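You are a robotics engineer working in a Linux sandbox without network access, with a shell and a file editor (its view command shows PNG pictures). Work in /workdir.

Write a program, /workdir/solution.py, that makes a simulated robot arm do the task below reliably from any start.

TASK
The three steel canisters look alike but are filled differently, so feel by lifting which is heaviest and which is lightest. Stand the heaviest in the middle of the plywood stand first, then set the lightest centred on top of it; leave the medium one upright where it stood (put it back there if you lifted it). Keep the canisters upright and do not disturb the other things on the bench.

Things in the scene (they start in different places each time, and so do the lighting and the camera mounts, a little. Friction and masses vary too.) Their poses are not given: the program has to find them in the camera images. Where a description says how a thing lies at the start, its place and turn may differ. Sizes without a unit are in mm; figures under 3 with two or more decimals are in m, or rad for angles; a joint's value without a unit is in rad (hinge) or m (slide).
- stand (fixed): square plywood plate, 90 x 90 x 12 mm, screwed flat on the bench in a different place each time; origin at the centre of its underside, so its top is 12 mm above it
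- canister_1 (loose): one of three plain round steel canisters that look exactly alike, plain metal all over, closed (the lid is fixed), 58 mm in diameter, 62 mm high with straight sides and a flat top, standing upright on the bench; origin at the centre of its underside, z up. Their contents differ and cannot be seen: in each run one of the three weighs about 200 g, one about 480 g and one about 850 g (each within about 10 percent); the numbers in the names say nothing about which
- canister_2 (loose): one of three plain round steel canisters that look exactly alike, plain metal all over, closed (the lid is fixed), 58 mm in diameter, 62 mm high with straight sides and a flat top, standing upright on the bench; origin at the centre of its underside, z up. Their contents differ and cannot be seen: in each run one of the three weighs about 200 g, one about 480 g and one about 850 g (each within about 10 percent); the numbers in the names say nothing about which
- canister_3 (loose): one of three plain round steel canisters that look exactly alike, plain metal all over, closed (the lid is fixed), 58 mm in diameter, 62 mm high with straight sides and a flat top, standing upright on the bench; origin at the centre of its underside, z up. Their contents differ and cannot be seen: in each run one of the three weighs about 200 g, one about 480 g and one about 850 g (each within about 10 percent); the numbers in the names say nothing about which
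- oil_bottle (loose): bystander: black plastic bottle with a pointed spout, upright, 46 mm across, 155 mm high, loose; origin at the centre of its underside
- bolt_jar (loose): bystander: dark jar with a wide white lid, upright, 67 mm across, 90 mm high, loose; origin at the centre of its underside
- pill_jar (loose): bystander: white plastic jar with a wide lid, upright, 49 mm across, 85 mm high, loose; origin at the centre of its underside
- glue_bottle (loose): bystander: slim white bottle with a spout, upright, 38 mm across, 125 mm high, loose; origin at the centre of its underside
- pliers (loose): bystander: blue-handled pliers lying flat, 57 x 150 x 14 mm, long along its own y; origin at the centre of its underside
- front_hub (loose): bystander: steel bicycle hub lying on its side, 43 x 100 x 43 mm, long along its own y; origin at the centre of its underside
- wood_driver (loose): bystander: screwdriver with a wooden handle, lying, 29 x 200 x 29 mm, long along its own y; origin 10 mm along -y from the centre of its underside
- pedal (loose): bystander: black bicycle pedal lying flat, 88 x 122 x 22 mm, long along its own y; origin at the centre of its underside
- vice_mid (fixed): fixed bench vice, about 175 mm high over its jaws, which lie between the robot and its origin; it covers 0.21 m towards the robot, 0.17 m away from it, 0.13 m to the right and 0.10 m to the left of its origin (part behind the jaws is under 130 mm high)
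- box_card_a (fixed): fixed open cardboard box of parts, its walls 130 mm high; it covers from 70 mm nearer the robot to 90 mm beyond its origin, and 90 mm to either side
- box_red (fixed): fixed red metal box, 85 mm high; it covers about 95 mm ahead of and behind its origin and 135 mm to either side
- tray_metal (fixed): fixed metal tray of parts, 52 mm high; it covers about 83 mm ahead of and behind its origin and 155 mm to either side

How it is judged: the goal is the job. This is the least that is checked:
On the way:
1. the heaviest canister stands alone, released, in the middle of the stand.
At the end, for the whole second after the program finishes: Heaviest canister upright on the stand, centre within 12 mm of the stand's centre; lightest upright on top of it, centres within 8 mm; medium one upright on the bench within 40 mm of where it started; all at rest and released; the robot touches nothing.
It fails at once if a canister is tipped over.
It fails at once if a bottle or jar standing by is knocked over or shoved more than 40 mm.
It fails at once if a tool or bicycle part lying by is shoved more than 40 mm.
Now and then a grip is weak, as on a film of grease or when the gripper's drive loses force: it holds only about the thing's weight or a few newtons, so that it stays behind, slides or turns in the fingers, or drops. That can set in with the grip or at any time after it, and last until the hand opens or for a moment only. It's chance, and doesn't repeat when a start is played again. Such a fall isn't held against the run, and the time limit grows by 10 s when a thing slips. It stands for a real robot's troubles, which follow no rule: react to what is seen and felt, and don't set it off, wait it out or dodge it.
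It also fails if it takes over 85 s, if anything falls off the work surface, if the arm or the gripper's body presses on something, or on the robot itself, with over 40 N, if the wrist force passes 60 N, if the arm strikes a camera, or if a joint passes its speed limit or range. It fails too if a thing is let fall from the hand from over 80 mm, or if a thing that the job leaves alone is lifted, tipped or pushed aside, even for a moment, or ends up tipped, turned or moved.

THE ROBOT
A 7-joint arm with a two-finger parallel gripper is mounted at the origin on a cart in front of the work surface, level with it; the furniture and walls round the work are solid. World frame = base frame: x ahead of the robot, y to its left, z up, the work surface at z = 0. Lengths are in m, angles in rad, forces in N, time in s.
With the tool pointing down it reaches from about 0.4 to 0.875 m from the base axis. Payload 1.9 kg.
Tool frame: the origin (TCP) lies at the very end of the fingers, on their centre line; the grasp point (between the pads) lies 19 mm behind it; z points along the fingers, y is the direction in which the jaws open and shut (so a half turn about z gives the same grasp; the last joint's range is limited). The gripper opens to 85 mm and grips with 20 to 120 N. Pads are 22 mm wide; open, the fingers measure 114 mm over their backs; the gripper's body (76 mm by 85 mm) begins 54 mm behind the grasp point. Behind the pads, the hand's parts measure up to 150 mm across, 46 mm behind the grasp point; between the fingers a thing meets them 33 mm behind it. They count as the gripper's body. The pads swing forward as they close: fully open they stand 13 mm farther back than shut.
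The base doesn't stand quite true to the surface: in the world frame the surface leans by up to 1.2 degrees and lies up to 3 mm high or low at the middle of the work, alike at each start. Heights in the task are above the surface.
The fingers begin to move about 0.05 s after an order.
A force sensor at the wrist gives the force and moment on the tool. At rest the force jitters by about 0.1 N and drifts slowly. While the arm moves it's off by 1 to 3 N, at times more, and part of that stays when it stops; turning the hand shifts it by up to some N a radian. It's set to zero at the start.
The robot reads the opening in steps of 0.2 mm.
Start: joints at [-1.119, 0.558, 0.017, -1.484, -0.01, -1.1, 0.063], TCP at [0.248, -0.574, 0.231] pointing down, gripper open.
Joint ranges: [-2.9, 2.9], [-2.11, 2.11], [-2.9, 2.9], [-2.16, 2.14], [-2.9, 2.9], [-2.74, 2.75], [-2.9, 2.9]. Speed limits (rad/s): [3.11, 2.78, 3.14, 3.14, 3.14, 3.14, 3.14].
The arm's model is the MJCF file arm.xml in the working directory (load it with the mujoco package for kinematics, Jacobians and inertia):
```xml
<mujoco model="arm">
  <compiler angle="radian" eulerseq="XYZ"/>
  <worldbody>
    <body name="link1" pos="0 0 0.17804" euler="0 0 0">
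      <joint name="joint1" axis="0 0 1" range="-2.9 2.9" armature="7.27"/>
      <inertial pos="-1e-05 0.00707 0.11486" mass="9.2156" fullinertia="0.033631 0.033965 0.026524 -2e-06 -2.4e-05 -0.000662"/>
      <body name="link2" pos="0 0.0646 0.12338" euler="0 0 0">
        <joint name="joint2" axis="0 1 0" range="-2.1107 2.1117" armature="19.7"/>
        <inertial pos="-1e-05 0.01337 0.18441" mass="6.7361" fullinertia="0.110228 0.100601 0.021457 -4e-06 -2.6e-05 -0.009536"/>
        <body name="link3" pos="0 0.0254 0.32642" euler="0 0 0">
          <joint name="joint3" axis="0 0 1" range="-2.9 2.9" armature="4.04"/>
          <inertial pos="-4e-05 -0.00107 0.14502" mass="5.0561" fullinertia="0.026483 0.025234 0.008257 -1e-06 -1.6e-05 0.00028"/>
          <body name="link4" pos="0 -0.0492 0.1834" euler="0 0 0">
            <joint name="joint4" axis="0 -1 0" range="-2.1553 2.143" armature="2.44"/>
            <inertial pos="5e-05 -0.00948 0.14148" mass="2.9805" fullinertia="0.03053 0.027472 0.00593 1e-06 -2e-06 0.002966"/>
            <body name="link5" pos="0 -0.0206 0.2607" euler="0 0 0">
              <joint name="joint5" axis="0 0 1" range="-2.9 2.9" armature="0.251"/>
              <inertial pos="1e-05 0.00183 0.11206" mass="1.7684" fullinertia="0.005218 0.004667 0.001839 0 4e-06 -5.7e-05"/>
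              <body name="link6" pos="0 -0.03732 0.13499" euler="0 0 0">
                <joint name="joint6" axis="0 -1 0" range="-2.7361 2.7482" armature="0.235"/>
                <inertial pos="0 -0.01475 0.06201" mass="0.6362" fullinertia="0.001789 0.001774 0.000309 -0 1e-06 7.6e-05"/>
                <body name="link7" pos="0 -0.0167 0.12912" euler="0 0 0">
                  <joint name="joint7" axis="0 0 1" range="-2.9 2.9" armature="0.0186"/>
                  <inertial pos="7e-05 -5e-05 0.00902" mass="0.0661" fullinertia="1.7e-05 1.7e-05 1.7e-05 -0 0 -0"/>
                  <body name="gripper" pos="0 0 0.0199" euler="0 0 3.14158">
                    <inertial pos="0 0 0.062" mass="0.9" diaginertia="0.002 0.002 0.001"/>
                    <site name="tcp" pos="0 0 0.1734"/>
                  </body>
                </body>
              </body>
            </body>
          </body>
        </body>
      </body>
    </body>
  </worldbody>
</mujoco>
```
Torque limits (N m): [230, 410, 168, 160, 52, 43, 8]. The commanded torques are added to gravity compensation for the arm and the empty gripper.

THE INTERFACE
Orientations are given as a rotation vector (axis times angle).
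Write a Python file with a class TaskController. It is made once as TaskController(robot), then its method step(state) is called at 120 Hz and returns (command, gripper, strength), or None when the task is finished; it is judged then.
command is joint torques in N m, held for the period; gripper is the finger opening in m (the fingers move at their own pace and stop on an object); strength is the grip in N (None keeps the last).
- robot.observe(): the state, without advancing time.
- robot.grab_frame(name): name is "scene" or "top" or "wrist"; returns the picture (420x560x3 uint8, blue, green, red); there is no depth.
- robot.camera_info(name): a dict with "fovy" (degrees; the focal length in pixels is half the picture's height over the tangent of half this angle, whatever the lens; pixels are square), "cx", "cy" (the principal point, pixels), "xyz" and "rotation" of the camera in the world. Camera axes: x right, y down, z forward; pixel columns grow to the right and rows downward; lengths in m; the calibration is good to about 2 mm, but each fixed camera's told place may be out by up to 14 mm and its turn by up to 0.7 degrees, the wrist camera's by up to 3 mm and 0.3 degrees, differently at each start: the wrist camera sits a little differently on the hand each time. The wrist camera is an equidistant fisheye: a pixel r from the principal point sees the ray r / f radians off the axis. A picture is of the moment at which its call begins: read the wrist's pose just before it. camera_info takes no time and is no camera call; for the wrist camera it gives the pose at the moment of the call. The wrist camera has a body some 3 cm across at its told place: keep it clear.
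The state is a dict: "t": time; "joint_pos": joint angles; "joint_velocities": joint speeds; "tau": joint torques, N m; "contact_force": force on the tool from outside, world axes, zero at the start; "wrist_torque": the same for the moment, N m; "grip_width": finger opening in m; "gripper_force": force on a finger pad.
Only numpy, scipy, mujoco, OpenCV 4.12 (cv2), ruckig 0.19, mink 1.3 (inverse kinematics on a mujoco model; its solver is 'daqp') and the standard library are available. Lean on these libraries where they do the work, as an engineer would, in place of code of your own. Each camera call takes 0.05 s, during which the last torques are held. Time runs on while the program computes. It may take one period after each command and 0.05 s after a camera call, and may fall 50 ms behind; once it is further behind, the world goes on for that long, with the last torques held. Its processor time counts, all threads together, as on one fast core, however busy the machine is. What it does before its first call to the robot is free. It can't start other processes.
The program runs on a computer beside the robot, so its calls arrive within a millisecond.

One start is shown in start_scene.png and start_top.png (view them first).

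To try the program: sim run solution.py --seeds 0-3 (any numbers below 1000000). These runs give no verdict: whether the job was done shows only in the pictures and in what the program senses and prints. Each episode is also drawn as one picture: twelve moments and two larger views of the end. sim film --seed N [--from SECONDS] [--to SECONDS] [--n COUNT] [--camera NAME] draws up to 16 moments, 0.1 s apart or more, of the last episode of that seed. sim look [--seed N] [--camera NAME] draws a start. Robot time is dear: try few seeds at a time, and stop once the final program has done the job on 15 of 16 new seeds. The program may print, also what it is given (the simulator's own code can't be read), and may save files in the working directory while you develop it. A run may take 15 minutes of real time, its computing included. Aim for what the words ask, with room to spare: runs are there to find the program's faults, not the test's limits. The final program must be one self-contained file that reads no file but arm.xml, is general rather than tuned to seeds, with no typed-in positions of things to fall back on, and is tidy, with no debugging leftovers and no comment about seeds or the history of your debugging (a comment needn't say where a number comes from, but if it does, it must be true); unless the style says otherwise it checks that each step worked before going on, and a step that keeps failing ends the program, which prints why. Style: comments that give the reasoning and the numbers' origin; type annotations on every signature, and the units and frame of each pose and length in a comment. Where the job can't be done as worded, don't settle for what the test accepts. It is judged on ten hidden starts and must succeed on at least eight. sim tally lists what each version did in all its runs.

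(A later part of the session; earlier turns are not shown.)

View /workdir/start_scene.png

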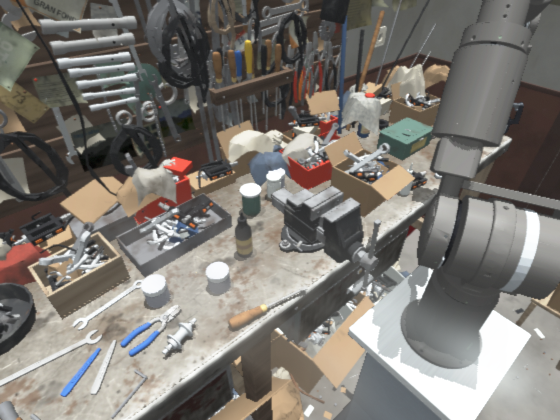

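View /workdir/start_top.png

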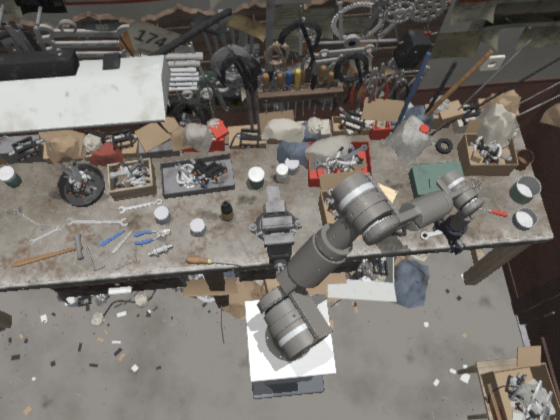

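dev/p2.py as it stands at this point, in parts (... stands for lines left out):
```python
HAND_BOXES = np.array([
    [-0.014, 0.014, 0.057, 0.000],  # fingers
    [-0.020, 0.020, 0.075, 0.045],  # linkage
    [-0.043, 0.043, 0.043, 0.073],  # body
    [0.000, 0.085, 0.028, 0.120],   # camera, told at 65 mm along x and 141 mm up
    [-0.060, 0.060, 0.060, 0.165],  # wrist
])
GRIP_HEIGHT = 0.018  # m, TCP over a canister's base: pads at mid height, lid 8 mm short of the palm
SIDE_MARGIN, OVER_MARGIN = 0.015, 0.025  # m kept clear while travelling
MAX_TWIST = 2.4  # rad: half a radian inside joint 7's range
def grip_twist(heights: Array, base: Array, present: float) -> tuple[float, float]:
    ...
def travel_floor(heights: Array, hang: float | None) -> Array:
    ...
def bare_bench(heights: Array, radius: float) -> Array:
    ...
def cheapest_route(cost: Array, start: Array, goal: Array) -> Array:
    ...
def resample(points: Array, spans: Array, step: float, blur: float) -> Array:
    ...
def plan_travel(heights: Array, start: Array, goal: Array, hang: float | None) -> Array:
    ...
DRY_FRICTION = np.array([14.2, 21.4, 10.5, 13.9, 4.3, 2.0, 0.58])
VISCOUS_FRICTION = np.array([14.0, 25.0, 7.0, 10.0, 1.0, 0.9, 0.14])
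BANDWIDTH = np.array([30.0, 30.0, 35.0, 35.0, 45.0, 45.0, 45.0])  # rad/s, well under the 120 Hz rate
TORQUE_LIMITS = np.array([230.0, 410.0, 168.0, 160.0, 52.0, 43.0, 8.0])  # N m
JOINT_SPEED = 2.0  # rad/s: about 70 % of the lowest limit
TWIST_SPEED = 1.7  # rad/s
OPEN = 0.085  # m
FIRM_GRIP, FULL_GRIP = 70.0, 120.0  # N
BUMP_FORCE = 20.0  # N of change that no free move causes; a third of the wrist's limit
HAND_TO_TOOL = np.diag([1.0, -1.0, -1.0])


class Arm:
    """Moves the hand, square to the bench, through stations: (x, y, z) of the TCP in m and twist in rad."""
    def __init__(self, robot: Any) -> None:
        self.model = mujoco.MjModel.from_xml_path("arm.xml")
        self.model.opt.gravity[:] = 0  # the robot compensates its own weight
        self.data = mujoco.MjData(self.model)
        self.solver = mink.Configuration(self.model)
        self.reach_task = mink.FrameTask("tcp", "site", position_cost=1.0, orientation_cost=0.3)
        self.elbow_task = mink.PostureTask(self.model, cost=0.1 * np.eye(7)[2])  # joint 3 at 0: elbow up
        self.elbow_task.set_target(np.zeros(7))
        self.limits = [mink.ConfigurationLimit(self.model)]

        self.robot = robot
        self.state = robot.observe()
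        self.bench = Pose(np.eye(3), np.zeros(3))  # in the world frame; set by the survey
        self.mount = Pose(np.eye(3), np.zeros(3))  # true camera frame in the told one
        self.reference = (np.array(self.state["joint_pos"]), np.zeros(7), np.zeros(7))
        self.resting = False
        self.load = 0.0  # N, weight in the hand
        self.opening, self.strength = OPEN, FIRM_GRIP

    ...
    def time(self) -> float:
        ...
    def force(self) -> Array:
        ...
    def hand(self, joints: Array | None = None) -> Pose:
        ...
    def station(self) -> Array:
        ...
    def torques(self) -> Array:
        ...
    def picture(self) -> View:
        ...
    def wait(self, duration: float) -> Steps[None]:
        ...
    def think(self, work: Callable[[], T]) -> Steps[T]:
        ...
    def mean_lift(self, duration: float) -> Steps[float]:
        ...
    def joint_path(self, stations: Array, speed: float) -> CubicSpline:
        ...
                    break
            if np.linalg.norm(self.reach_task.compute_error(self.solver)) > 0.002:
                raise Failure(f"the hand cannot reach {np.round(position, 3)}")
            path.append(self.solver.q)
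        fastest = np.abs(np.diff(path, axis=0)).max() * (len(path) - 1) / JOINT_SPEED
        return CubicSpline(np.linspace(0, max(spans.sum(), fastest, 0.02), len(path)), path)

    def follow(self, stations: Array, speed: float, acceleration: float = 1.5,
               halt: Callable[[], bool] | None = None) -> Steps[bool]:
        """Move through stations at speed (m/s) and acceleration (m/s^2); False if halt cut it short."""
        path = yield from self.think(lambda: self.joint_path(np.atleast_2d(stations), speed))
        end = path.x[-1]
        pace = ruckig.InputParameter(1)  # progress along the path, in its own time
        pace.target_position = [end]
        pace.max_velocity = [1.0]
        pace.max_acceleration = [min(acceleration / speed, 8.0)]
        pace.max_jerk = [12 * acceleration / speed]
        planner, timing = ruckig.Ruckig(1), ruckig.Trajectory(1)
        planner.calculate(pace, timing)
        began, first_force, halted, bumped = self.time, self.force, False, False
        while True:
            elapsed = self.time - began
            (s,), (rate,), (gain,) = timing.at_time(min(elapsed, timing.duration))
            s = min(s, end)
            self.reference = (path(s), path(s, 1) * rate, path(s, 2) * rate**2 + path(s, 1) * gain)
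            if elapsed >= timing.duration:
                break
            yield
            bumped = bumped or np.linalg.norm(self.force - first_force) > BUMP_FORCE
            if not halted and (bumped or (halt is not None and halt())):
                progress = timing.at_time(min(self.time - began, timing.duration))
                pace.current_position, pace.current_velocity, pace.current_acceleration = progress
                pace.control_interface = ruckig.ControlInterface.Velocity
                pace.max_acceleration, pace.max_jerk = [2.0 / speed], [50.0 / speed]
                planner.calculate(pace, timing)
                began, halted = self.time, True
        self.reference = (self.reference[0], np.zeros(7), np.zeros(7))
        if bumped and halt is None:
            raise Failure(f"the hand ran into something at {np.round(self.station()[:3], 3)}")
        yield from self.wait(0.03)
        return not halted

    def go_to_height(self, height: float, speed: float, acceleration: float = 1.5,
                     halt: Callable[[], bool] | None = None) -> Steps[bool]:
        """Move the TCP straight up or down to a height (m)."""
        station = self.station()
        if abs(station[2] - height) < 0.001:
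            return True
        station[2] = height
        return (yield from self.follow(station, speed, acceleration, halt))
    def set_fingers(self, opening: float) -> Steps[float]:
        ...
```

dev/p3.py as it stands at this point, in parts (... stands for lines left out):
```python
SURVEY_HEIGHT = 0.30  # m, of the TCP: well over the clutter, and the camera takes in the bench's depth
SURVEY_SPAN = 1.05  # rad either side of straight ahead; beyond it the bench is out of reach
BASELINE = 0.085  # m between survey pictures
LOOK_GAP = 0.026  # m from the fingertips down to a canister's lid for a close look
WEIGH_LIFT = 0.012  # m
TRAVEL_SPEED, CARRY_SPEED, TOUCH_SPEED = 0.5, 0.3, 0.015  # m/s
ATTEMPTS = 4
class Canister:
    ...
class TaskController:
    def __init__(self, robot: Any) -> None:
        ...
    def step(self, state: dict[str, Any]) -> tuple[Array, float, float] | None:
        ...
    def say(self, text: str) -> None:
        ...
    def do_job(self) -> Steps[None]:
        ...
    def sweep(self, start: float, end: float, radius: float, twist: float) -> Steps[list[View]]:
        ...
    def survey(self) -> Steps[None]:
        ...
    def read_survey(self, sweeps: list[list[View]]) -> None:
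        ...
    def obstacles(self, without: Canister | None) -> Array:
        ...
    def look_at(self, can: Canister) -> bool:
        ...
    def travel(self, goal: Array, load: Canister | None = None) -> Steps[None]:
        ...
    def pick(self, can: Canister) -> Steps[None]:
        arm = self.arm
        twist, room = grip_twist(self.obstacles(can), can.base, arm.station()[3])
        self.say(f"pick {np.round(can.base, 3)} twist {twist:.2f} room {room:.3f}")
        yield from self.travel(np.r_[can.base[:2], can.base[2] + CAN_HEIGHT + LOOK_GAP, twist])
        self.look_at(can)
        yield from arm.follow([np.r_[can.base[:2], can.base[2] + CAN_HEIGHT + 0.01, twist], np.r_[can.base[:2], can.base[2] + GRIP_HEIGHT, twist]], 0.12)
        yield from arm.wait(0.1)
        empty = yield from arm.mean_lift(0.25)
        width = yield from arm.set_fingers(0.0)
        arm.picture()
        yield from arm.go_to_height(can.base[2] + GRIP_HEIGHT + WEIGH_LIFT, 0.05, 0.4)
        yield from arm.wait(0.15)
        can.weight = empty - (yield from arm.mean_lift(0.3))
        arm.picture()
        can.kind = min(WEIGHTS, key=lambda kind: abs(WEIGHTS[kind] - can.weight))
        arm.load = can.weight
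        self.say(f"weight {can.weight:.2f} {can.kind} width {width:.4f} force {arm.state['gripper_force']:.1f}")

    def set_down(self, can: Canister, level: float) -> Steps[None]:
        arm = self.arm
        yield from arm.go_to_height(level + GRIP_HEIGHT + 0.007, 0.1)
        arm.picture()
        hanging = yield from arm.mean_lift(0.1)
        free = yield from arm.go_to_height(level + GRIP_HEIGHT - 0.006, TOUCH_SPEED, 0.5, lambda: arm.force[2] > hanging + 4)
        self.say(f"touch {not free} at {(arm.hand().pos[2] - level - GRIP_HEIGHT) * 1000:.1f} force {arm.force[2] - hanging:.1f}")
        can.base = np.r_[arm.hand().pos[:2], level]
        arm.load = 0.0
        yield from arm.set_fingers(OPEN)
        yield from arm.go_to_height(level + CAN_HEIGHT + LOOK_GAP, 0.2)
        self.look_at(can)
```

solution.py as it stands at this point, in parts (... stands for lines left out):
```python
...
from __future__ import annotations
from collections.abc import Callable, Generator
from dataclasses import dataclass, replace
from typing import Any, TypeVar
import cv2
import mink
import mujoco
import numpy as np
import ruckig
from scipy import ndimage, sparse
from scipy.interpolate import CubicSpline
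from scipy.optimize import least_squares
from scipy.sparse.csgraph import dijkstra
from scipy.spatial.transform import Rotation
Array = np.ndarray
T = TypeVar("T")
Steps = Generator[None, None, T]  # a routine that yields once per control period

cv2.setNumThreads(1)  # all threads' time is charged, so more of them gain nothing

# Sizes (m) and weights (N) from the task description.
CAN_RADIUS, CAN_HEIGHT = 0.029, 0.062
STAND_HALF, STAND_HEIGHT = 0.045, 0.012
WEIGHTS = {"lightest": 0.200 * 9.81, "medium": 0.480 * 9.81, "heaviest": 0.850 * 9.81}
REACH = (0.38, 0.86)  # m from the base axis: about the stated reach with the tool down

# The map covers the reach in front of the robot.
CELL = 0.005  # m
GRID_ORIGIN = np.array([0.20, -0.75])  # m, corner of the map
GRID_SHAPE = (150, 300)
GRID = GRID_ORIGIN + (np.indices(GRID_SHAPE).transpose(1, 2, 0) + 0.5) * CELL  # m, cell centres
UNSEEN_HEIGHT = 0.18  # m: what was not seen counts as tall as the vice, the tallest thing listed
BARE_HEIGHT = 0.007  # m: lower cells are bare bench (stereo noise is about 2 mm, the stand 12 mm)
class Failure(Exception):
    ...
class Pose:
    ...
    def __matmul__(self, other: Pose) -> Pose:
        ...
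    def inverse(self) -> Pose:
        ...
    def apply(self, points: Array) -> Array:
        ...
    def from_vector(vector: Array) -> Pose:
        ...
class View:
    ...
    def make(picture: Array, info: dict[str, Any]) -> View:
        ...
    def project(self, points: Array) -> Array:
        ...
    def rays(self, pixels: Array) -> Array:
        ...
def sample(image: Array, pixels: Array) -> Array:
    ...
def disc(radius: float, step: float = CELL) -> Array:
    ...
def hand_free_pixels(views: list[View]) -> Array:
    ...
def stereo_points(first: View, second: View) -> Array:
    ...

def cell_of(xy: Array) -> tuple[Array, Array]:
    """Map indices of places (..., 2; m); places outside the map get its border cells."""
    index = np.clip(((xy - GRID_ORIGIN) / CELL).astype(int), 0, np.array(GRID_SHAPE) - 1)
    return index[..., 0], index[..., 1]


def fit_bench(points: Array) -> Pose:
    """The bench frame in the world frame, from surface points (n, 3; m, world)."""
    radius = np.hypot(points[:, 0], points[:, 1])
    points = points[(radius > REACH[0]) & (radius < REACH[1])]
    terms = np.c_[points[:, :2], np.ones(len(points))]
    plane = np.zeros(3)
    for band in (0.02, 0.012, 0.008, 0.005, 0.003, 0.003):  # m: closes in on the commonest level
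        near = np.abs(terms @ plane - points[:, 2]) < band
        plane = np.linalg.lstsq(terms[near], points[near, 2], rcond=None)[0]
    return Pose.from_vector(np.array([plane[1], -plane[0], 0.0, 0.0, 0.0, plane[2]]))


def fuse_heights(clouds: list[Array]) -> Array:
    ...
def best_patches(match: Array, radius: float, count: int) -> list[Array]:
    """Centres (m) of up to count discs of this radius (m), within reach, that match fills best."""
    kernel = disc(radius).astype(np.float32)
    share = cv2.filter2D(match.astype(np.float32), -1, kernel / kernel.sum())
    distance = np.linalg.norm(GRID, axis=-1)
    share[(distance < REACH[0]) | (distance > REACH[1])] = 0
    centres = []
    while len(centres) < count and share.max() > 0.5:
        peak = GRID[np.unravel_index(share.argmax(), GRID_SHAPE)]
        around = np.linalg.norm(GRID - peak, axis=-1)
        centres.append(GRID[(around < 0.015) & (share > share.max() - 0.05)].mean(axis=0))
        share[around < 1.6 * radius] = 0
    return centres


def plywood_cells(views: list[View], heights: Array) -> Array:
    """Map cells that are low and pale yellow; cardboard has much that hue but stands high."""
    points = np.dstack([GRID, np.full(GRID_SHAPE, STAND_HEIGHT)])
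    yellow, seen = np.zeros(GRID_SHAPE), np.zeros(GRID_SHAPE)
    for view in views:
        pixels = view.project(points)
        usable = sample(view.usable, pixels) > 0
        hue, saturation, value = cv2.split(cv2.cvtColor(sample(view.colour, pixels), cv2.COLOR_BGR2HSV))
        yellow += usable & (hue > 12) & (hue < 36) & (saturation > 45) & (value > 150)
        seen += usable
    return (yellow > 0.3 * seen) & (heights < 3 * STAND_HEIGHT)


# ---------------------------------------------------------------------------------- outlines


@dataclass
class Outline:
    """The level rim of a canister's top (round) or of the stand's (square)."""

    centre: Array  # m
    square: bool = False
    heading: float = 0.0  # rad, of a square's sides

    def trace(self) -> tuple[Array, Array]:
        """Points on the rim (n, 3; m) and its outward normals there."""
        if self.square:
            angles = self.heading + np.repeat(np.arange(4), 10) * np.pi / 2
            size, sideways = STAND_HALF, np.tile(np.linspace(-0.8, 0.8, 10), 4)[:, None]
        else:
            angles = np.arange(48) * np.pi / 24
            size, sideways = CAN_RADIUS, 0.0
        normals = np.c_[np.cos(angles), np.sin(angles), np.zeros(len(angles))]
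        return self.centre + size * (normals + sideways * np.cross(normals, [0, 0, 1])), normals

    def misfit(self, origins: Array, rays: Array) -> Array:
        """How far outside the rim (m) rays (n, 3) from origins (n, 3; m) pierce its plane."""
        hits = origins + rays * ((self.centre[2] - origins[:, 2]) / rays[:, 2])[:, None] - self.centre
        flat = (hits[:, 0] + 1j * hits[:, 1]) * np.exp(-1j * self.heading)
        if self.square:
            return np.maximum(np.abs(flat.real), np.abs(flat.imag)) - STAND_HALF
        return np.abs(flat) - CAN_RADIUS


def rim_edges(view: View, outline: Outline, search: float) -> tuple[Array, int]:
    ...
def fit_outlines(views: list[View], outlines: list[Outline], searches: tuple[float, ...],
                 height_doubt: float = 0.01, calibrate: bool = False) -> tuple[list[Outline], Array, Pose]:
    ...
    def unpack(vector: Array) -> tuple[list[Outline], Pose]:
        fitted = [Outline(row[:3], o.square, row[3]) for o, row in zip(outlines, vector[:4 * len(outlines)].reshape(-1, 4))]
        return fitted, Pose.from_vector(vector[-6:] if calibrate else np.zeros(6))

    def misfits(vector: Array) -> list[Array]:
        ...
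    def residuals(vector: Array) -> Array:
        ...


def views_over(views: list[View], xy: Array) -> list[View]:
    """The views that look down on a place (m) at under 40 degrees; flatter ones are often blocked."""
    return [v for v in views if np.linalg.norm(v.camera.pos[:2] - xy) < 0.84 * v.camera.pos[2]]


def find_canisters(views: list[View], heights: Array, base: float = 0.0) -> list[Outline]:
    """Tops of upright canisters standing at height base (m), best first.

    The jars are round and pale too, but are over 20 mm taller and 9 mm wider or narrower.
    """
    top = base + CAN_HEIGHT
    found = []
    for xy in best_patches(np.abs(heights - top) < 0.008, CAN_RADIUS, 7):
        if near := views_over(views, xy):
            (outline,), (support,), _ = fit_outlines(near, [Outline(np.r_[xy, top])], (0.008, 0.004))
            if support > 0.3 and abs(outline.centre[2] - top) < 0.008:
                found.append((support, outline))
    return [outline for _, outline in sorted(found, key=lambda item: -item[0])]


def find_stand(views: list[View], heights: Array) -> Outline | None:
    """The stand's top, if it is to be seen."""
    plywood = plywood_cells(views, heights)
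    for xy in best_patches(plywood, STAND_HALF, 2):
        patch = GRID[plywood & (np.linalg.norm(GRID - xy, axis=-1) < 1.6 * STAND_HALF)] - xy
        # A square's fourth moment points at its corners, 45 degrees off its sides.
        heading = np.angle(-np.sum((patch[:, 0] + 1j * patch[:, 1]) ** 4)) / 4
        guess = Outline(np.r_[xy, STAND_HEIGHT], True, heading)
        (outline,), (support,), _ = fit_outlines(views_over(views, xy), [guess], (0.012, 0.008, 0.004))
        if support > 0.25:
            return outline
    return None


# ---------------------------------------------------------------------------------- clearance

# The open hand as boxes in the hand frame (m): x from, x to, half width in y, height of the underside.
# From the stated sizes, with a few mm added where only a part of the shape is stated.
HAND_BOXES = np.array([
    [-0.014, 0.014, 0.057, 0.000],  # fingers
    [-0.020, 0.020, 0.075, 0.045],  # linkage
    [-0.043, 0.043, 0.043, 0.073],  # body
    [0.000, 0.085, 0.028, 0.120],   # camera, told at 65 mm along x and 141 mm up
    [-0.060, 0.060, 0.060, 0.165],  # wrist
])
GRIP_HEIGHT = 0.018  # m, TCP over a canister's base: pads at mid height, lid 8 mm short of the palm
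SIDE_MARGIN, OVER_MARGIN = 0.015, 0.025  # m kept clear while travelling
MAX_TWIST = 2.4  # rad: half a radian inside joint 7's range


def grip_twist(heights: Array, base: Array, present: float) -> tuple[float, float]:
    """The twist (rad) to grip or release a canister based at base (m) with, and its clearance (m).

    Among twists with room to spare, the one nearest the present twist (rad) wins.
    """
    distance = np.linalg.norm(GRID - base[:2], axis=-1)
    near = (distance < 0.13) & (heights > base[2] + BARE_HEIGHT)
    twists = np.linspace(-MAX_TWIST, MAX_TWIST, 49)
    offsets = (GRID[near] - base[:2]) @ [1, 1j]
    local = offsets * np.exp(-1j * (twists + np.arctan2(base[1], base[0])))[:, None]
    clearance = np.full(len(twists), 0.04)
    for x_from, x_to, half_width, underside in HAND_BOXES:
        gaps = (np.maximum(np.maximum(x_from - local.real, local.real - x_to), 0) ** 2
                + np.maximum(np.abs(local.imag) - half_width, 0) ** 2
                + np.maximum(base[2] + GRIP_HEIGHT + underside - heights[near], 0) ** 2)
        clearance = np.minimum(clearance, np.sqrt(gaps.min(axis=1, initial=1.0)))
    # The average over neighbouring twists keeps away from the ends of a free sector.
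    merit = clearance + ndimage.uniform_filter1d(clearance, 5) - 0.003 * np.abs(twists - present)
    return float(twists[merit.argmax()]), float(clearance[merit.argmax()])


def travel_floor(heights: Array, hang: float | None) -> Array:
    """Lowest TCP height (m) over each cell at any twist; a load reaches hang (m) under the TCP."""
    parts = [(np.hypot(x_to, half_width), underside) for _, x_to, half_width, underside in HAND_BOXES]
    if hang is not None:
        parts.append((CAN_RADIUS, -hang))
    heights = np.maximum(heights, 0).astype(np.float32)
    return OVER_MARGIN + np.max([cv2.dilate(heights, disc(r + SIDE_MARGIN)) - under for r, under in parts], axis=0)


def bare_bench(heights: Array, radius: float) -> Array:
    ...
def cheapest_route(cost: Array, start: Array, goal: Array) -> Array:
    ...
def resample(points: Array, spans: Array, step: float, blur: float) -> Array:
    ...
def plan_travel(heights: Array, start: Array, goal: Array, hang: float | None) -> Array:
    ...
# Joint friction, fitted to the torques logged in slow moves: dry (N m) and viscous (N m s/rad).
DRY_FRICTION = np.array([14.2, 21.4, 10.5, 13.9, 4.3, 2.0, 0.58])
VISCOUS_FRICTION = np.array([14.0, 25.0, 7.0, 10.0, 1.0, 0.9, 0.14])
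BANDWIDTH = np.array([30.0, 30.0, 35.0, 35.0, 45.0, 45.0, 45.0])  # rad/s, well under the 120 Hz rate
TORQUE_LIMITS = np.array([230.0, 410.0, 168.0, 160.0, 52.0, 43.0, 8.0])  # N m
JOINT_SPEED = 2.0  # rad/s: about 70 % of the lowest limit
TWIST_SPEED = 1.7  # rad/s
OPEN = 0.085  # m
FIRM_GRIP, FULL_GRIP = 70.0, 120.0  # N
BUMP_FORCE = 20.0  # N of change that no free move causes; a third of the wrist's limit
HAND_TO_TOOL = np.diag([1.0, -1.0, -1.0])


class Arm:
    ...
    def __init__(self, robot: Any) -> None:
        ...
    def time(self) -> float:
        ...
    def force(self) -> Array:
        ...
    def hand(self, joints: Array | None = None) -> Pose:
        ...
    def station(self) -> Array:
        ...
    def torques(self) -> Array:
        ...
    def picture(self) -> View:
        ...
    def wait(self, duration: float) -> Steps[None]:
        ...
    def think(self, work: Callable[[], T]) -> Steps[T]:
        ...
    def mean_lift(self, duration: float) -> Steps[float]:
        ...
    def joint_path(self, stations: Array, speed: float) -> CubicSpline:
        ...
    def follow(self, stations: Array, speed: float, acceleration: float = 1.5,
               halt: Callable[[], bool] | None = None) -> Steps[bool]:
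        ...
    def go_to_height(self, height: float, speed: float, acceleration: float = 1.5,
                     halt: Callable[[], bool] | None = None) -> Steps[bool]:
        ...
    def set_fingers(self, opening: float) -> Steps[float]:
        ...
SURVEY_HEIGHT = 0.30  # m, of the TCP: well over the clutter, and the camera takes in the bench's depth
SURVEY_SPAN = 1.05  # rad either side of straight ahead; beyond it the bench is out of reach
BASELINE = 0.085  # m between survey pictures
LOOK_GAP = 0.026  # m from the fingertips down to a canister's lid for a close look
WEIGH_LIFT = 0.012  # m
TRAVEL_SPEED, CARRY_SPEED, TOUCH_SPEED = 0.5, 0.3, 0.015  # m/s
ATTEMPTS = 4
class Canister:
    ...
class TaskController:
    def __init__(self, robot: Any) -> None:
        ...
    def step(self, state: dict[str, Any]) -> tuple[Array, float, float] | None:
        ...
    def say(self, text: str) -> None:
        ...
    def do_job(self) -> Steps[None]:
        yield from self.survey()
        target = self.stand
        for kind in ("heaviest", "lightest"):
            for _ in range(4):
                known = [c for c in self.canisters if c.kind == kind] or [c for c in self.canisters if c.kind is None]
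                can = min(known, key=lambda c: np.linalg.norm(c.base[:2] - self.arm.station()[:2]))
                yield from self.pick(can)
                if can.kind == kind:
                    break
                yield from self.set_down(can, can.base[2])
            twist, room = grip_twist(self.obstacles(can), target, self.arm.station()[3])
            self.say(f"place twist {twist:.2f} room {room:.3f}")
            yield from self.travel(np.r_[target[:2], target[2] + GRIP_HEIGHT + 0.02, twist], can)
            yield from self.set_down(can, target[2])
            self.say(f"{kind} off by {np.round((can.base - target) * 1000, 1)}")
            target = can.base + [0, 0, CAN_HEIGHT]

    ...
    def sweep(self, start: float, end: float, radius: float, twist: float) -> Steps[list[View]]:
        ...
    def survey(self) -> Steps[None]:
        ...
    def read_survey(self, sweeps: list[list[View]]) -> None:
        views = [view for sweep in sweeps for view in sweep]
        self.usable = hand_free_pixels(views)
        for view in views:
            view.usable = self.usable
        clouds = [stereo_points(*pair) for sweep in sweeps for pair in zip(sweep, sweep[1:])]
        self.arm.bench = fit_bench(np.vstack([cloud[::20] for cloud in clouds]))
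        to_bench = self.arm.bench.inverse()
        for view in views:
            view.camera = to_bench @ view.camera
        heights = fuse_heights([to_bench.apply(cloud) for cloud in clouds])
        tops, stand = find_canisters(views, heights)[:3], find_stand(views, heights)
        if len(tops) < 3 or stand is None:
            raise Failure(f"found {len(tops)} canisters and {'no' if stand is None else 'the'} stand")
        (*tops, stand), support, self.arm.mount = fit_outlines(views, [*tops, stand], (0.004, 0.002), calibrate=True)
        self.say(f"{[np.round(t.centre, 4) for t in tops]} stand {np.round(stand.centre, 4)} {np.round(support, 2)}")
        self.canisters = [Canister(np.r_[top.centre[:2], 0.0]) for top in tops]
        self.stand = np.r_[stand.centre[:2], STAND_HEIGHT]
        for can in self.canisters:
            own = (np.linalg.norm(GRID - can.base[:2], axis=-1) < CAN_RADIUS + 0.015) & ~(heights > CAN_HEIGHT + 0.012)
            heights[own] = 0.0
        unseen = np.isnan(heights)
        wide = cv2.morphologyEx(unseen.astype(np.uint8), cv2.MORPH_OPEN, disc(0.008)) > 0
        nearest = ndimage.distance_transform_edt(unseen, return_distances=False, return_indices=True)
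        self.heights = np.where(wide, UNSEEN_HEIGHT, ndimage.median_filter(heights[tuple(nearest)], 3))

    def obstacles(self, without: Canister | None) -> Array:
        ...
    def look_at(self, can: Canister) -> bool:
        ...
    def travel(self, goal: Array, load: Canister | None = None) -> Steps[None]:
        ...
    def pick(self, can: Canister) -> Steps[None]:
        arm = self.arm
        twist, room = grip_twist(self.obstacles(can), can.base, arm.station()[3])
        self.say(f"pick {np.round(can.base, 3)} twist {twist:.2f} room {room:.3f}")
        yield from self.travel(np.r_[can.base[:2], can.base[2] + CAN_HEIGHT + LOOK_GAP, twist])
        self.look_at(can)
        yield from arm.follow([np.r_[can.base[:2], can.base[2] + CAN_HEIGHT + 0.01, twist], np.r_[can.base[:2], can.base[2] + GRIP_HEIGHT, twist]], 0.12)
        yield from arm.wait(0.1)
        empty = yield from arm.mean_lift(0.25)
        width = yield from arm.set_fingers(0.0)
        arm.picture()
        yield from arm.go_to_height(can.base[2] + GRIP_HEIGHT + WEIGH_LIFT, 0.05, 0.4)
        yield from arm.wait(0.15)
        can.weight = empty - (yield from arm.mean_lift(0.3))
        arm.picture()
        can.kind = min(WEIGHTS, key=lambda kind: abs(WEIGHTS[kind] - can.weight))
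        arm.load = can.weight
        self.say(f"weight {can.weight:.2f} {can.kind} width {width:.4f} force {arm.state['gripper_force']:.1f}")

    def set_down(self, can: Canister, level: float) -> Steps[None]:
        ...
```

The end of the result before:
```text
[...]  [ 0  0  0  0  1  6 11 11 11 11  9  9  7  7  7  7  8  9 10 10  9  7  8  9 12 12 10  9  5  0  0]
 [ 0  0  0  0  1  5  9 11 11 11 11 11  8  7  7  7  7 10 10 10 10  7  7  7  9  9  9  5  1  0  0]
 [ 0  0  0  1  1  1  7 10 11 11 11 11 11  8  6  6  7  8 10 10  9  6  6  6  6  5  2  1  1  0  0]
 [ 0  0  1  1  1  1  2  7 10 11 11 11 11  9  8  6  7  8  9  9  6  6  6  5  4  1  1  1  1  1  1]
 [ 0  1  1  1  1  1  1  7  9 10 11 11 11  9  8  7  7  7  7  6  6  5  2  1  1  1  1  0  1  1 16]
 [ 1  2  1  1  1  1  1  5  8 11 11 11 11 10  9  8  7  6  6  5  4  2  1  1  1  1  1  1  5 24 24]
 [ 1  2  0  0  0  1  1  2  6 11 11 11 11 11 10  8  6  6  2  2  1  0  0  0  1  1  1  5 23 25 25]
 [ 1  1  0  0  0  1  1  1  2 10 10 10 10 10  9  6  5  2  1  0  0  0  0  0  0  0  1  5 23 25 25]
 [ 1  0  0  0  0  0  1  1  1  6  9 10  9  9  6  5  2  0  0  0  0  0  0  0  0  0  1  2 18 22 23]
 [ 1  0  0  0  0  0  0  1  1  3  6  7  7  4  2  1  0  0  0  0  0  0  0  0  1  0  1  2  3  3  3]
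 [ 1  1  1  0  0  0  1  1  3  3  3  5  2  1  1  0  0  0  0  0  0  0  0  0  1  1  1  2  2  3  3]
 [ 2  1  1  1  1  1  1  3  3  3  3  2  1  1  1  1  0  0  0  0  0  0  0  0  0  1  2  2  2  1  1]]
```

```bash
cd /workdir; python3 - <<'EOF'
import re
def sub(f,a,b):
    s=open(f).read(); assert a in s,(f,a); open(f,'w').write(s.replace(a,b))
p1,p2,p3='dev/p1.py','dev/p2.py','dev/p3.py'
sub(p1,'''    """The level rim of a canister's top (round) or of the stand's (square)."""

    centre: Array  # m
''','''    """The level rim of a lid (round) or of the stand (square)."""

    centre: Array  # m
    size: float = CAN_RADIUS  # m: the radius, or half the side
''')
sub(p1,"size, sideways = STAND_HALF, np.tile(np.linspace(-0.8, 0.8, 10), 4)[:, None]","sideways = np.tile(np.linspace(-0.8, 0.8, 10), 4)[:, None]")
sub(p1,"size, sideways = CAN_RADIUS, 0.0","sideways = 0.0")
sub(p1,"self.centre + size *","self.centre + self.size *")
sub(p1,"np.abs(flat.imag)) - STAND_HALF","np.abs(flat.imag)) - self.size")
sub(p1,"np.abs(flat) - CAN_RADIUS","np.abs(flat) - self.size")
sub(p1,"fitted = [Outline(row[:3], o.square, row[3]) for o, row in zip(outlines, vector[:4 * len(outlines)].reshape(-1, 4))]",
 "rows = vector[:4 * len(outlines)].reshape(-1, 4)\n        fitted = [replace(o, centre=row[:3], heading=row[3]) for o, row in zip(outlines, rows)]")
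sub(p1,"STAND_HEIGHT], True, heading","STAND_HEIGHT], STAND_HALF, True, heading")
s=open(p1).read(); a=s.index("def find_canisters"); b=s.index("def find_stand")
s=s[:a]+'''def find_lids(views: list[View], heights: Array, radius: float, top: float) -> list[Outline]:
    """Round lids of this radius (m) at this height (m), best first.

    Size and height tell the canisters from the jars, which are over 20 mm taller and 9 mm wider
    or narrower. True lids have edges on 60 % of the rim or more, chance matches on under 20 %.
    """
    found = []
    for xy in best_patches(np.abs(heights - top) < 0.008, radius, 7):
        if near := views_over(views, xy):
            (outline,), (support,), _ = fit_outlines(near, [Outline(np.r_[xy, top], radius)], (0.008, 0.004))
            if support > 0.3 and abs(outline.centre[2] - top) < 0.008:
                found.append((support, outline))
    return [outline for _, outline in sorted(found, key=lambda item: -item[0])]


'''+s[b:]
s=s.replace("WEIGHTS = {","JARS = ((0.0335, 0.090), (0.0245, 0.085))  # radius, height\nWEIGHTS = {")
s=s.replace('''def fit_bench(''','''def cells_within(radius: float, place: Array) -> Array:
    """Mask of the map cells within radius (m) of a place (m)."""
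    return np.hypot(GRID[..., 0] - place[0], GRID[..., 1] - place[1]) < radius


def fit_bench(''')
s=s.replace('''        around = np.linalg.norm(GRID - peak, axis=-1)
        centres.append(GRID[(around < 0.015) & (share > share.max() - 0.05)].mean(axis=0))
        share[around < 1.6 * radius] = 0''','''        centres.append(GRID[cells_within(0.015, peak) & (share > share.max() - 0.05)].mean(axis=0))
        share[cells_within(1.6 * radius, peak)] = 0''')
s=s.replace("(np.linalg.norm(GRID - xy, axis=-1) < 1.6 * STAND_HALF)","cells_within(1.6 * STAND_HALF, xy)")
open(p1,'w').write(s)
s=open(p2).read(); a=s.index("def grip_twist"); b=s.index("def travel_floor")
s=s[:a]+'''def grip_twist(heights: Array, shunned: Array, base: Array, present: float) -> float:
    """The twist (rad) with the most room to grip or release a canister based at base (m).

    Shunned cells count as 15 mm nearer, so where room is short the hand passes closer to the rest.
    Among twists with room to spare, the one nearest the present twist (rad) wins.
    """
    near = cells_within(0.13, base) & (heights > base[2] + BARE_HEIGHT)
    twists = np.linspace(-MAX_TWIST, MAX_TWIST, 97)
    local = ((GRID[near] - base[:2]) @ [1, 1j]) * np.exp(-1j * (twists + np.arctan2(base[1], base[0])))[:, None]
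    gaps = np.min([np.sqrt(np.maximum(np.maximum(x_from - local.real, local.real - x_to), 0) ** 2
                           + np.maximum(np.abs(local.imag) - half_width, 0) ** 2
                           + np.maximum(base[2] + GRIP_HEIGHT + underside - heights[near], 0) ** 2)
                   for x_from, x_to, half_width, underside in HAND_BOXES], axis=0) - 0.015 * shunned[near]
    # A soft minimum also weighs how many cells are near; 25 mm of room is as good as any more.
    softness = 0.004
    room = -softness * np.log(np.exp(-gaps / softness).sum(axis=1) + np.exp(-0.025 / softness))
    print('room', np.round(room[::4]*1000).astype(int))
    return float(twists[np.argmax(room - 0.001 * np.abs(twists - present))])


'''+s[b:]
s=s.replace("0.057, 0.000]","0.052, 0.000]").replace("0.075, 0.045]","0.072, 0.045]").replace("OPEN = 0.085  # m","OPEN = 0.074  # m: 8 mm to spare on each side of a canister, and slimmer than fully open")
open(p2,'w').write(s)
sub(p3,"find_canisters(views, heights)[:3]","find_lids(views, heights, CAN_RADIUS, CAN_HEIGHT)[:3]")
sub(p3,"twist, room = grip_twist(self.obstacles(can), ","twist = grip_twist(self.obstacles(can), self.shunned, ")
sub(p3," room {room:.3f}","")
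sub(p3,"        unseen = np.isnan(heights)\n",'''        self.shunned = cv2.dilate((heights > 0.1).astype(np.uint8), disc(0.015)) > 0
        for radius, top in JARS:
            for lid in find_lids(views, heights, radius, top):
                print('jar', lid.centre)
                self.shunned |= cells_within(radius + 0.01, lid.centre)
        heights[cells_within(CAN_RADIUS + 0.01, self.stand)] = STAND_HEIGHT
        unseen = np.isnan(heights)
''')
s=open('dev/t2.py').read(); open('dev/t2.py','w').write(s[:s.index('c2=')])
EOF
cat > dev/mk.sh <<'EOF'
cd /workdir; cat dev/p1.py dev/p2.py dev/p3.py > solution.py; cat solution.py dev/rec.py > dev/run.py
EOF
sh dev/mk.sh; OMP_NUM_THREADS=1 python3 dev/t2.py 2 && sim run dev/run.py --seeds 10
```

```text
[15, 14]
  8.8 s: [array([ 0.5056, -0.4188,  0.0588]), array([0.5481, 0.2445, 0.0589]), array([ 0.6852, -0.0418,  0.0585])] stand [0.4676 0.438  0.0079] [0.86 0.86 0.93 0.94]
jar [0.69022018 0.08325304 0.0873147 ]
jar [ 0.62790801 -0.1005798   0.08255649]
slow 2.73; room [-30 -29 -29 -28 -26 -22 -20 -16 -12 -14 -18 -21 -24 -26 -28 -29 -30 -29
 -28 -27 -26 -24 -23 -23 -23]
 11.6 s: pick [ 0.506 -0.419  0.   ] twist -0.75
 16.7 s: weight 2.00 lightest width 0.0580 force 0.0
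 18.2 s: touch False at -6.0 force 0.0
room [-17 -20 -22 -22 -22 -22 -26 -29 -30 -30 -28 -26 -21 -20 -19 -18 -18 -20
 -22 -22 -22 -24 -27 -29 -30]
 19.0 s: pick [ 0.685 -0.042  0.   ] twist 0.65
 24.1 s: weight 4.70 medium width 0.0580 force 0.0
 25.6 s: touch False at -6.0 force 0.0
room [-21 -24 -23 -24 -22 -16 -18 -20 -26 -28 -29 -28 -25 -21 -18 -14  -8  -5
  -5  -7 -11 -16 -18 -22 -26]
 26.4 s: pick [0.548 0.244 0.   ] twist 1.10
 31.1 s: weight 8.30 heaviest width 0.0580 force 0.0
room [25 25 24 23 22 22 22 22 24 25 25 25 25 25 25 25 25 25 24 22 22 22 22 22
 24]
 31.1 s: place twist 0.95
 34.7 s: touch False at -6.0 force -0.0
 35.6 s: heaviest off by [-0. -0.  0.]
room [-30 -29 -29 -28 -26 -22 -20 -16 -12 -14 -18 -21 -24 -26 -28 -29 -30 -29
 -28 -27 -26 -24 -23 -23 -23]
 35.6 s: pick [ 0.506 -0.419  0.   ] twist -0.75
 41.0 s: weight 2.00 lightest width 0.0580 force 0.0
room [25 25 25 25 25 25 25 25 25 25 25 25 25 25 25 25 25 25 25 25 25 25 25 25
 25]
 41.0 s: place twist -0.75
 47.2 s: touch False at -6.0 force 0.0
 48.0 s: lightest off by [-0. -0.  0.]
48.02454700266475 [0.99 0.58 0.11 0.81 0.07 0.85 1.7 ] [2.7 2.4 1.3 3.4 0.8 3.2 5.2]
seed 10: ran (15.84 s, 1.51 s of it while the program computed)
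  peaks (forces smoothed over 0.04 s; joint_speed as a share of its limit): {'wrist_N': 34.08, 'joint_speed': 0.53}
  printed:
      8.8 s: [array([ 0.685 , -0.0418,  0.0593]), array([ 0.5055, -0.4187,  0.0593]), array([0.5479, 0.2446, 0.059 ])] stand [0.4675 0.438  0.0077] [0.97 0.87 0.86 0.94]
    jar [0.68990038 0.08329845 0.08782621]
    jar [ 0.62764847 -0.10046174  0.08303076]
    room [-30 -30 -30 -30 -29 -27 -25 -24 -22 -17 -17 -19 -24 -27 -29 -30 -30 -30
     -30 -30 -29 -28 -26 -26 -25]
     10.4 s: pick [ 0.506 -0.419  0.   ] twist -0.50
     12.9 s: look [ 0.1 -0.1 60.5] 0.67
     14.5 s: giving up: the hand ran into something at [ 0.506 -0.419  0.019]
    data/r003_7904.pkl
seed 10 drawn, picture: /workdir/pics/film_4_10.png
1 run
```

```bash
cd /workdir; cat > dev/lg.py <<'EOF'
import pickle,glob,sys,numpy as np
fs=sorted(glob.glob('data/r*.pkl')); f=[x for x in fs if sys.argv[1] in x][0] if sys.argv[1]!='-' else fs[-1]
D=pickle.load(open(f,'rb')); L=D['log']; np.set_printoptions(precision=2,suppress=True,linewidth=200)
a,b,n=float(sys.argv[2]),float(sys.argv[3]),int(sys.argv[4])
for l in L[(L[:,0]>a)&(L[:,0]<b)][::n]: print('%.3f'%l[0],'pos',l[58:61]*1000,'err',(l[61:64]-l[58:61])*1000,'F',l[50:53],'M',l[53:56],'w %.1f gf %.1f'%(l[56]*1000,l[57]))
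EOF
python3 dev/lg.py - 13.7 15 3; sim film --seed 10 --from 12.5 --to 15 --n 6 --camera wrist; python3 -c "
import pickle,glob,cv2,numpy as np,sys
D=pickle.load(open(sorted(glob.glob('data/r*.pkl'))[-1],'rb'))
cv2.imwrite('m.png',np.hstack([D['frames'][-1]['im'],cv2.resize(cv2.applyColorMap(np.clip((D['heights']+.02)/.22*255,0,255).astype(np.uint8),cv2.COLORMAP_TURBO)[::-1,::-1],(840,420),interpolation=0)]))"
```

View /workdir/m.png

View /workdir/pics/film_4_10.png

```text
13.708 pos [ 506.62 -418.15   18.32] err [-0.99 -0.69 -0.32] F [ 0.13 -0.23  0.22] M [ 0. -0.  0.] w 74.0 gf 0.0
13.733 pos [ 506.6  -418.14   18.29] err [-0.97 -0.7  -0.29] F [-0.01 -0.07 -0.2 ] M [ 0.01  0.01 -0.  ] w 74.0 gf 0.0
13.758 pos [ 506.61 -418.15   18.31] err [-0.98 -0.68 -0.31] F [-0.21 -0.24  0.29] M [0.01 0.01 0.  ] w 74.0 gf 0.0
13.783 pos [ 506.6  -418.14   18.31] err [-0.97 -0.69 -0.31] F [-0.02  0.01  0.15] M [0.02 0.01 0.02] w 74.0 gf 0.0
13.808 pos [ 506.6  -418.15   18.3 ] err [-0.97 -0.69 -0.3 ] F [-0.16 -0.23 -0.06] M [0.02 0.01 0.  ] w 74.0 gf 0.0
13.833 pos [ 506.6  -418.15   18.31] err [-0.97 -0.69 -0.31] F [-0.08 -0.16  0.4 ] M [0.02 0.01 0.01] w 74.0 gf 0.0
13.858 pos [ 506.6  -418.15   18.3 ] err [-0.97 -0.69 -0.3 ] F [-0.17 -0.19  0.  ] M [0.01 0.   0.01] w 74.0 gf 0.0
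13.883 pos [ 506.6  -418.14   18.3 ] err [-0.97 -0.69 -0.3 ] F [-0.04 -0.    0.4 ] M [0.03 0.   0.01] w 74.0 gf 0.0
13.908 pos [ 506.6  -418.15   18.31] err [-0.97 -0.69 -0.31] F [ 0.22 -0.1   0.36] M [0.02 0.   0.02] w 74.0 gf 0.0
13.933 pos [ 506.6  -418.14   18.3 ] err [-0.97 -0.69 -0.3 ] F [ 0.04 -0.27  0.23] M [ 0.02  0.   -0.  ] w 74.0 gf 0.0
13.958 pos [ 506.6  -418.15   18.31] err [-0.97 -0.69 -0.31] F [-0.16 -0.12  0.11] M [0.01 0.01 0.01] w 74.0 gf 0.0
13.983 pos [ 506.61 -418.15   18.31] err [-0.97 -0.69 -0.31] F [-0.14 -0.1   0.32] M [0.01 0.   0.02] w 74.0 gf 0.0
14.008 pos [ 506.6  -418.15   18.3 ] err [-0.97 -0.69 -0.3 ] F [-0.23 -0.19  0.26] M [ 0.02  0.01 -0.  ] w 74.0 gf 0.0
14.033 pos [ 506.6  -418.15   18.31] err [-0.97 -0.69 -0.31] F [ 0.03 -0.19  0.38] M [0.01 0.01 0.  ] w 74.0 gf 0.0
14.058 pos [ 506.6  -418.15   18.3 ] err [-0.97 -0.69 -0.3 ] F [-0.03 -0.25  0.13] M [0.02 0.   0.01] w 74.0 gf 0.0
14.083 pos [ 506.6  -418.15   18.3 ] err [-0.97 -0.69 -0.3 ] F [-0.07 -0.17  0.22] M [0.03 0.01 0.01] w 74.0 gf 0.0
14.108 pos [ 506.6  -418.15   18.31] err [-0.97 -0.69 -0.31] F [-0.08 -0.12  0.28] M [ 0.01 -0.    0.  ] w 74.0 gf 0.0
14.133 pos [ 506.6  -418.15   18.31] err [-0.97 -0.69 -0.31] F [ 0.13 -0.26  0.18] M [0.01 0.   0.  ] w 73.4 gf 0.0
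14.158 pos [ 506.6  -418.15   18.3 ] err [-0.97 -0.69 -0.3 ] F [-0.13 -0.41  0.05] M [ 0.  0. -0.] w 70.5 gf 0.0
14.183 pos [ 506.6  -418.15   18.3 ] err [-0.97 -0.69 -0.3 ] F [ 0.03 -0.2   0.12] M [0.02 0.01 0.01] w 67.2 gf 0.0
14.208 pos [ 506.6  -418.14   18.3 ] err [-0.97 -0.69 -0.3 ] F [ 0.02 -0.16  0.2 ] M [ 0.03  0.   -0.  ] w 63.5 gf 0.0
14.233 pos [ 506.5  -418.23   18.33] err [-0.87 -0.61 -0.33] F [-4.09 -1.71  3.79] M [-0.29  0.77 -0.02] w 59.9 gf 1.9
14.258 pos [ 506.62 -418.44   18.77] err [-0.99 -0.39 -0.77] F [-4.42  2.2  19.99] M [ 0.39  1.05 -0.01] w 57.4 gf 70.9
14.283 pos [ 506.7  -418.45   18.7 ] err [-1.07 -0.38 -0.7 ] F [-2.49  3.13 43.76] M [0.37 0.73 0.06] w 57.4 gf 75.7
14.308 pos [ 506.7  -418.45   18.73] err [-1.07 -0.38 -0.73] F [-2.33  2.49 35.1 ] M [0.22 0.67 0.06] w 57.4 gf 74.6
14.333 pos [ 506.7  -418.45   18.74] err [-1.07 -0.38 -0.74] F [-1.95  2.58 33.45] M [0.25 0.57 0.06] w 57.4 gf 74.6
14.408 pos [ 506.7  -418.45   18.73] err [-1.07 -0.38 -0.73] F [-2.43  2.44 34.  ] M [0.19 0.64 0.04] w 57.4 gf 74.6
14.433 pos [ 506.7  -418.45   18.73] err [-1.07 -0.39 -0.7 ] F [-1.99  2.53 34.11] M [0.24 0.61 0.06] w 57.4 gf 74.6
14.458 pos [ 506.7  -418.45   18.74] err [-1.07 -0.38 -0.58] F [-2.    2.32 33.62] M [0.22 0.62 0.05] w 57.4 gf 74.6
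14.483 pos [ 506.68 -418.43   18.81] err [-1.05 -0.4  -0.35] F [ 0.37 -1.49 18.21] M [-0.38  0.18  0.07] w 57.4 gf 73.4
14.508 pos [ 506.64 -418.35   18.99] err [-1.01 -0.48 -0.03] F [-0.03 -1.44 -5.36] M [-0.24  0.02  0.02] w 57.2 gf 75.4
14.533 pos [ 506.6  -418.18   19.21] err [-0.97 -0.65  0.02] F [-0.59  0.62 -6.76] M [0.09 0.06 0.01] w 57.2 gf 76.0
picture: /workdir/pics/part_0_10.png
```

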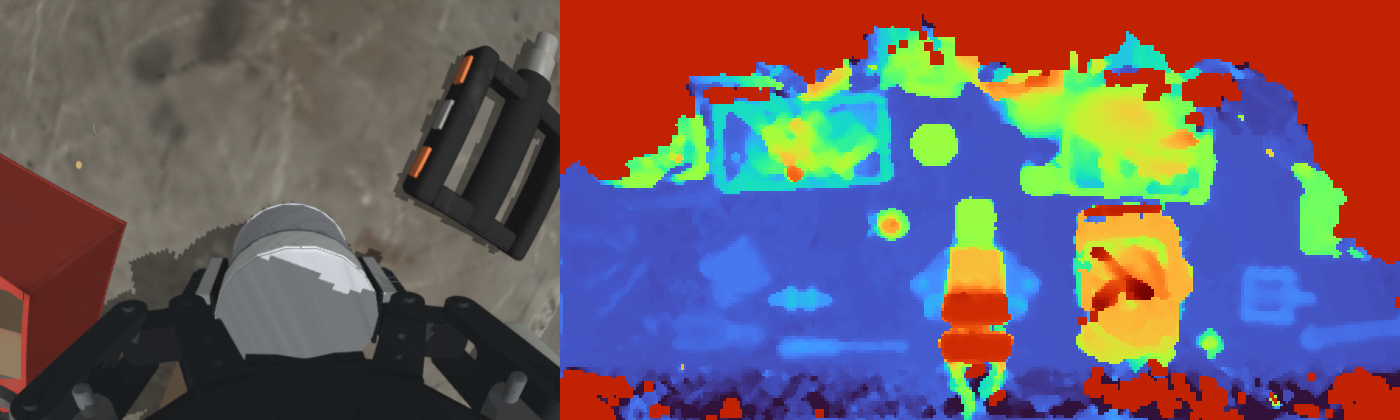

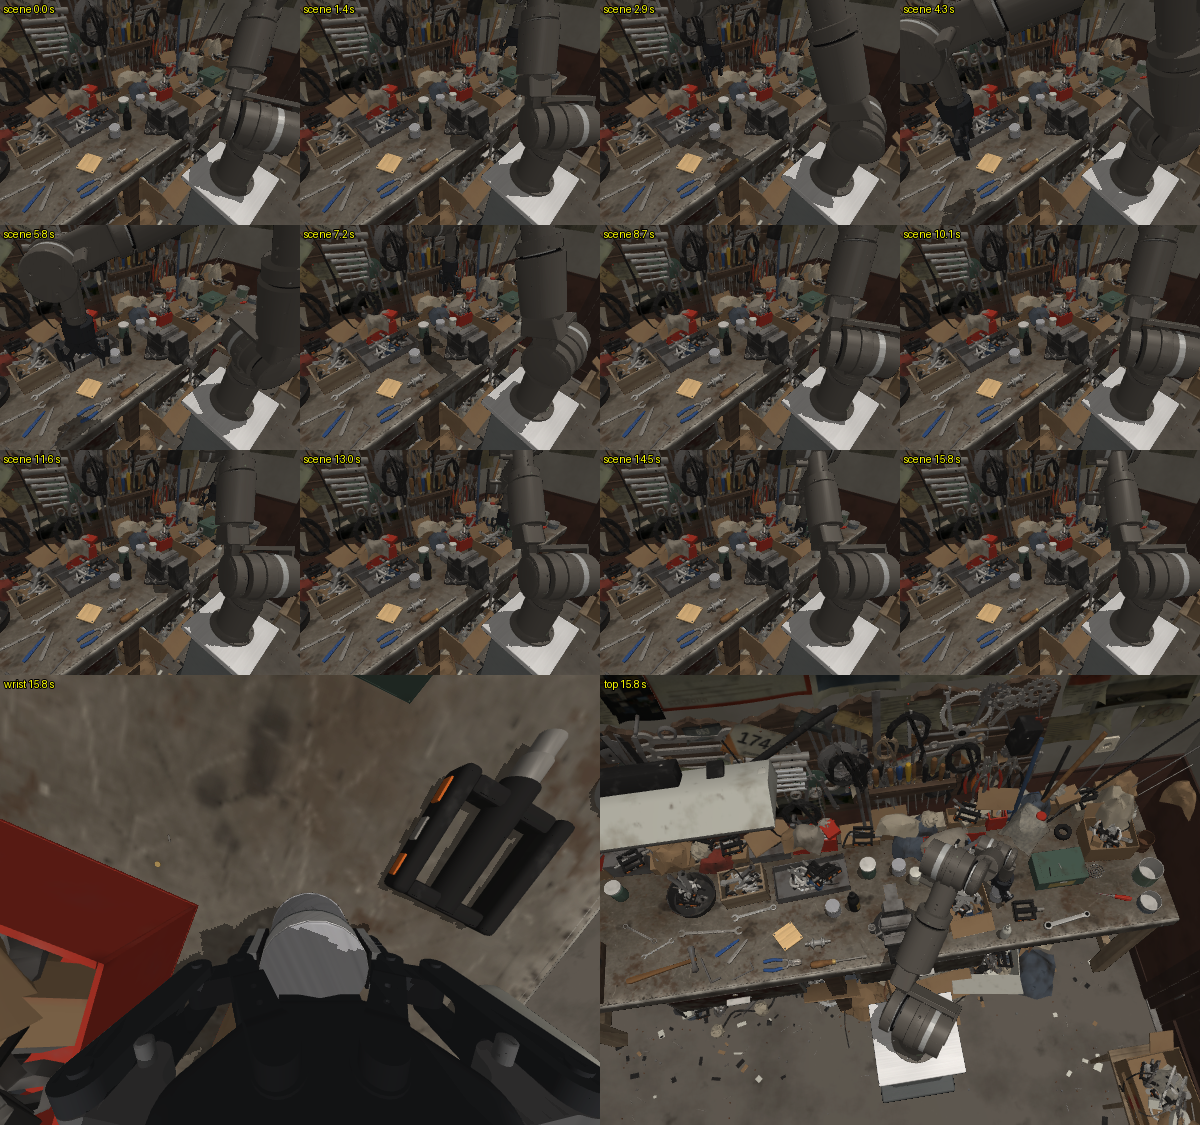

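```bash
cd /workdir; python3 - <<'EOF'
def sub(f,a,b):
    s=open(f).read(); assert a in s,(f,a); open(f,'w').write(s.replace(a,b))
p1,p2,p3='dev/p1.py','dev/p2.py','dev/p3.py'
sub(p2,"FIRM_GRIP, FULL_GRIP = 70.0, 120.0  # N","# N. The pads swing forward under load: closed hard on a standing canister they press it into the\n# bench with half the grip. So they close gently and firm up once it is off the bench.\nGENTLE_GRIP, FIRM_GRIP, FULL_GRIP = 25.0, 70.0, 120.0")
sub(p2,"OPEN, FIRM_GRIP","OPEN, GENTLE_GRIP")
sub(p2,"acceleration: float = 1.5,\n               halt: Callable[[], bool] | None = None) -> Steps[bool]:\n        \"\"\"Move through","acceleration: float = 1.5,\n               halt: Callable[[], bool] | None = None) -> Steps[bool]:\n        \"\"\"Move through")
sub(p3,"WEIGH_LIFT, 0.05, 0.4)\n","WEIGH_LIFT, 0.05, 0.4)\n        arm.strength = FIRM_GRIP\n")
sub(p3,"        arm.load = 0.0\n","        arm.load, arm.strength = 0.0, GENTLE_GRIP\n")
sub(p2,"    print('room', np.round(room[::4]*1000).astype(int))\n","")
EOF
sh dev/mk.sh; sim run dev/run.py --seeds 10
```

```text
seed 10: ran (15.8 s, 1.45 s of it while the program computed)
  peaks (forces smoothed over 0.04 s; joint_speed as a share of its limit): {'wrist_N': 16.07, 'joint_speed': 0.53}
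  printed:
      8.8 s: [array([ 0.685 , -0.0418,  0.0593]), array([ 0.5055, -0.4187,  0.0593]), array([0.5479, 0.2446, 0.0591])] stand [0.4675 0.438  0.0078] [0.97 0.87 0.86 0.93]
    jar [0.68989388 0.08329119 0.08785982]
    jar [ 0.62764079 -0.10046852  0.08303668]
     10.3 s: pick [ 0.506 -0.419  0.   ] twist -0.50
     12.8 s: look [ 0.1 -0.1 60.5] 0.69
     14.5 s: giving up: the hand ran into something at [ 0.506 -0.419  0.02 ]
    data/r004_9031.pkl
seed 10 drawn, picture: /workdir/pics/film_5_10.png
1 run
```

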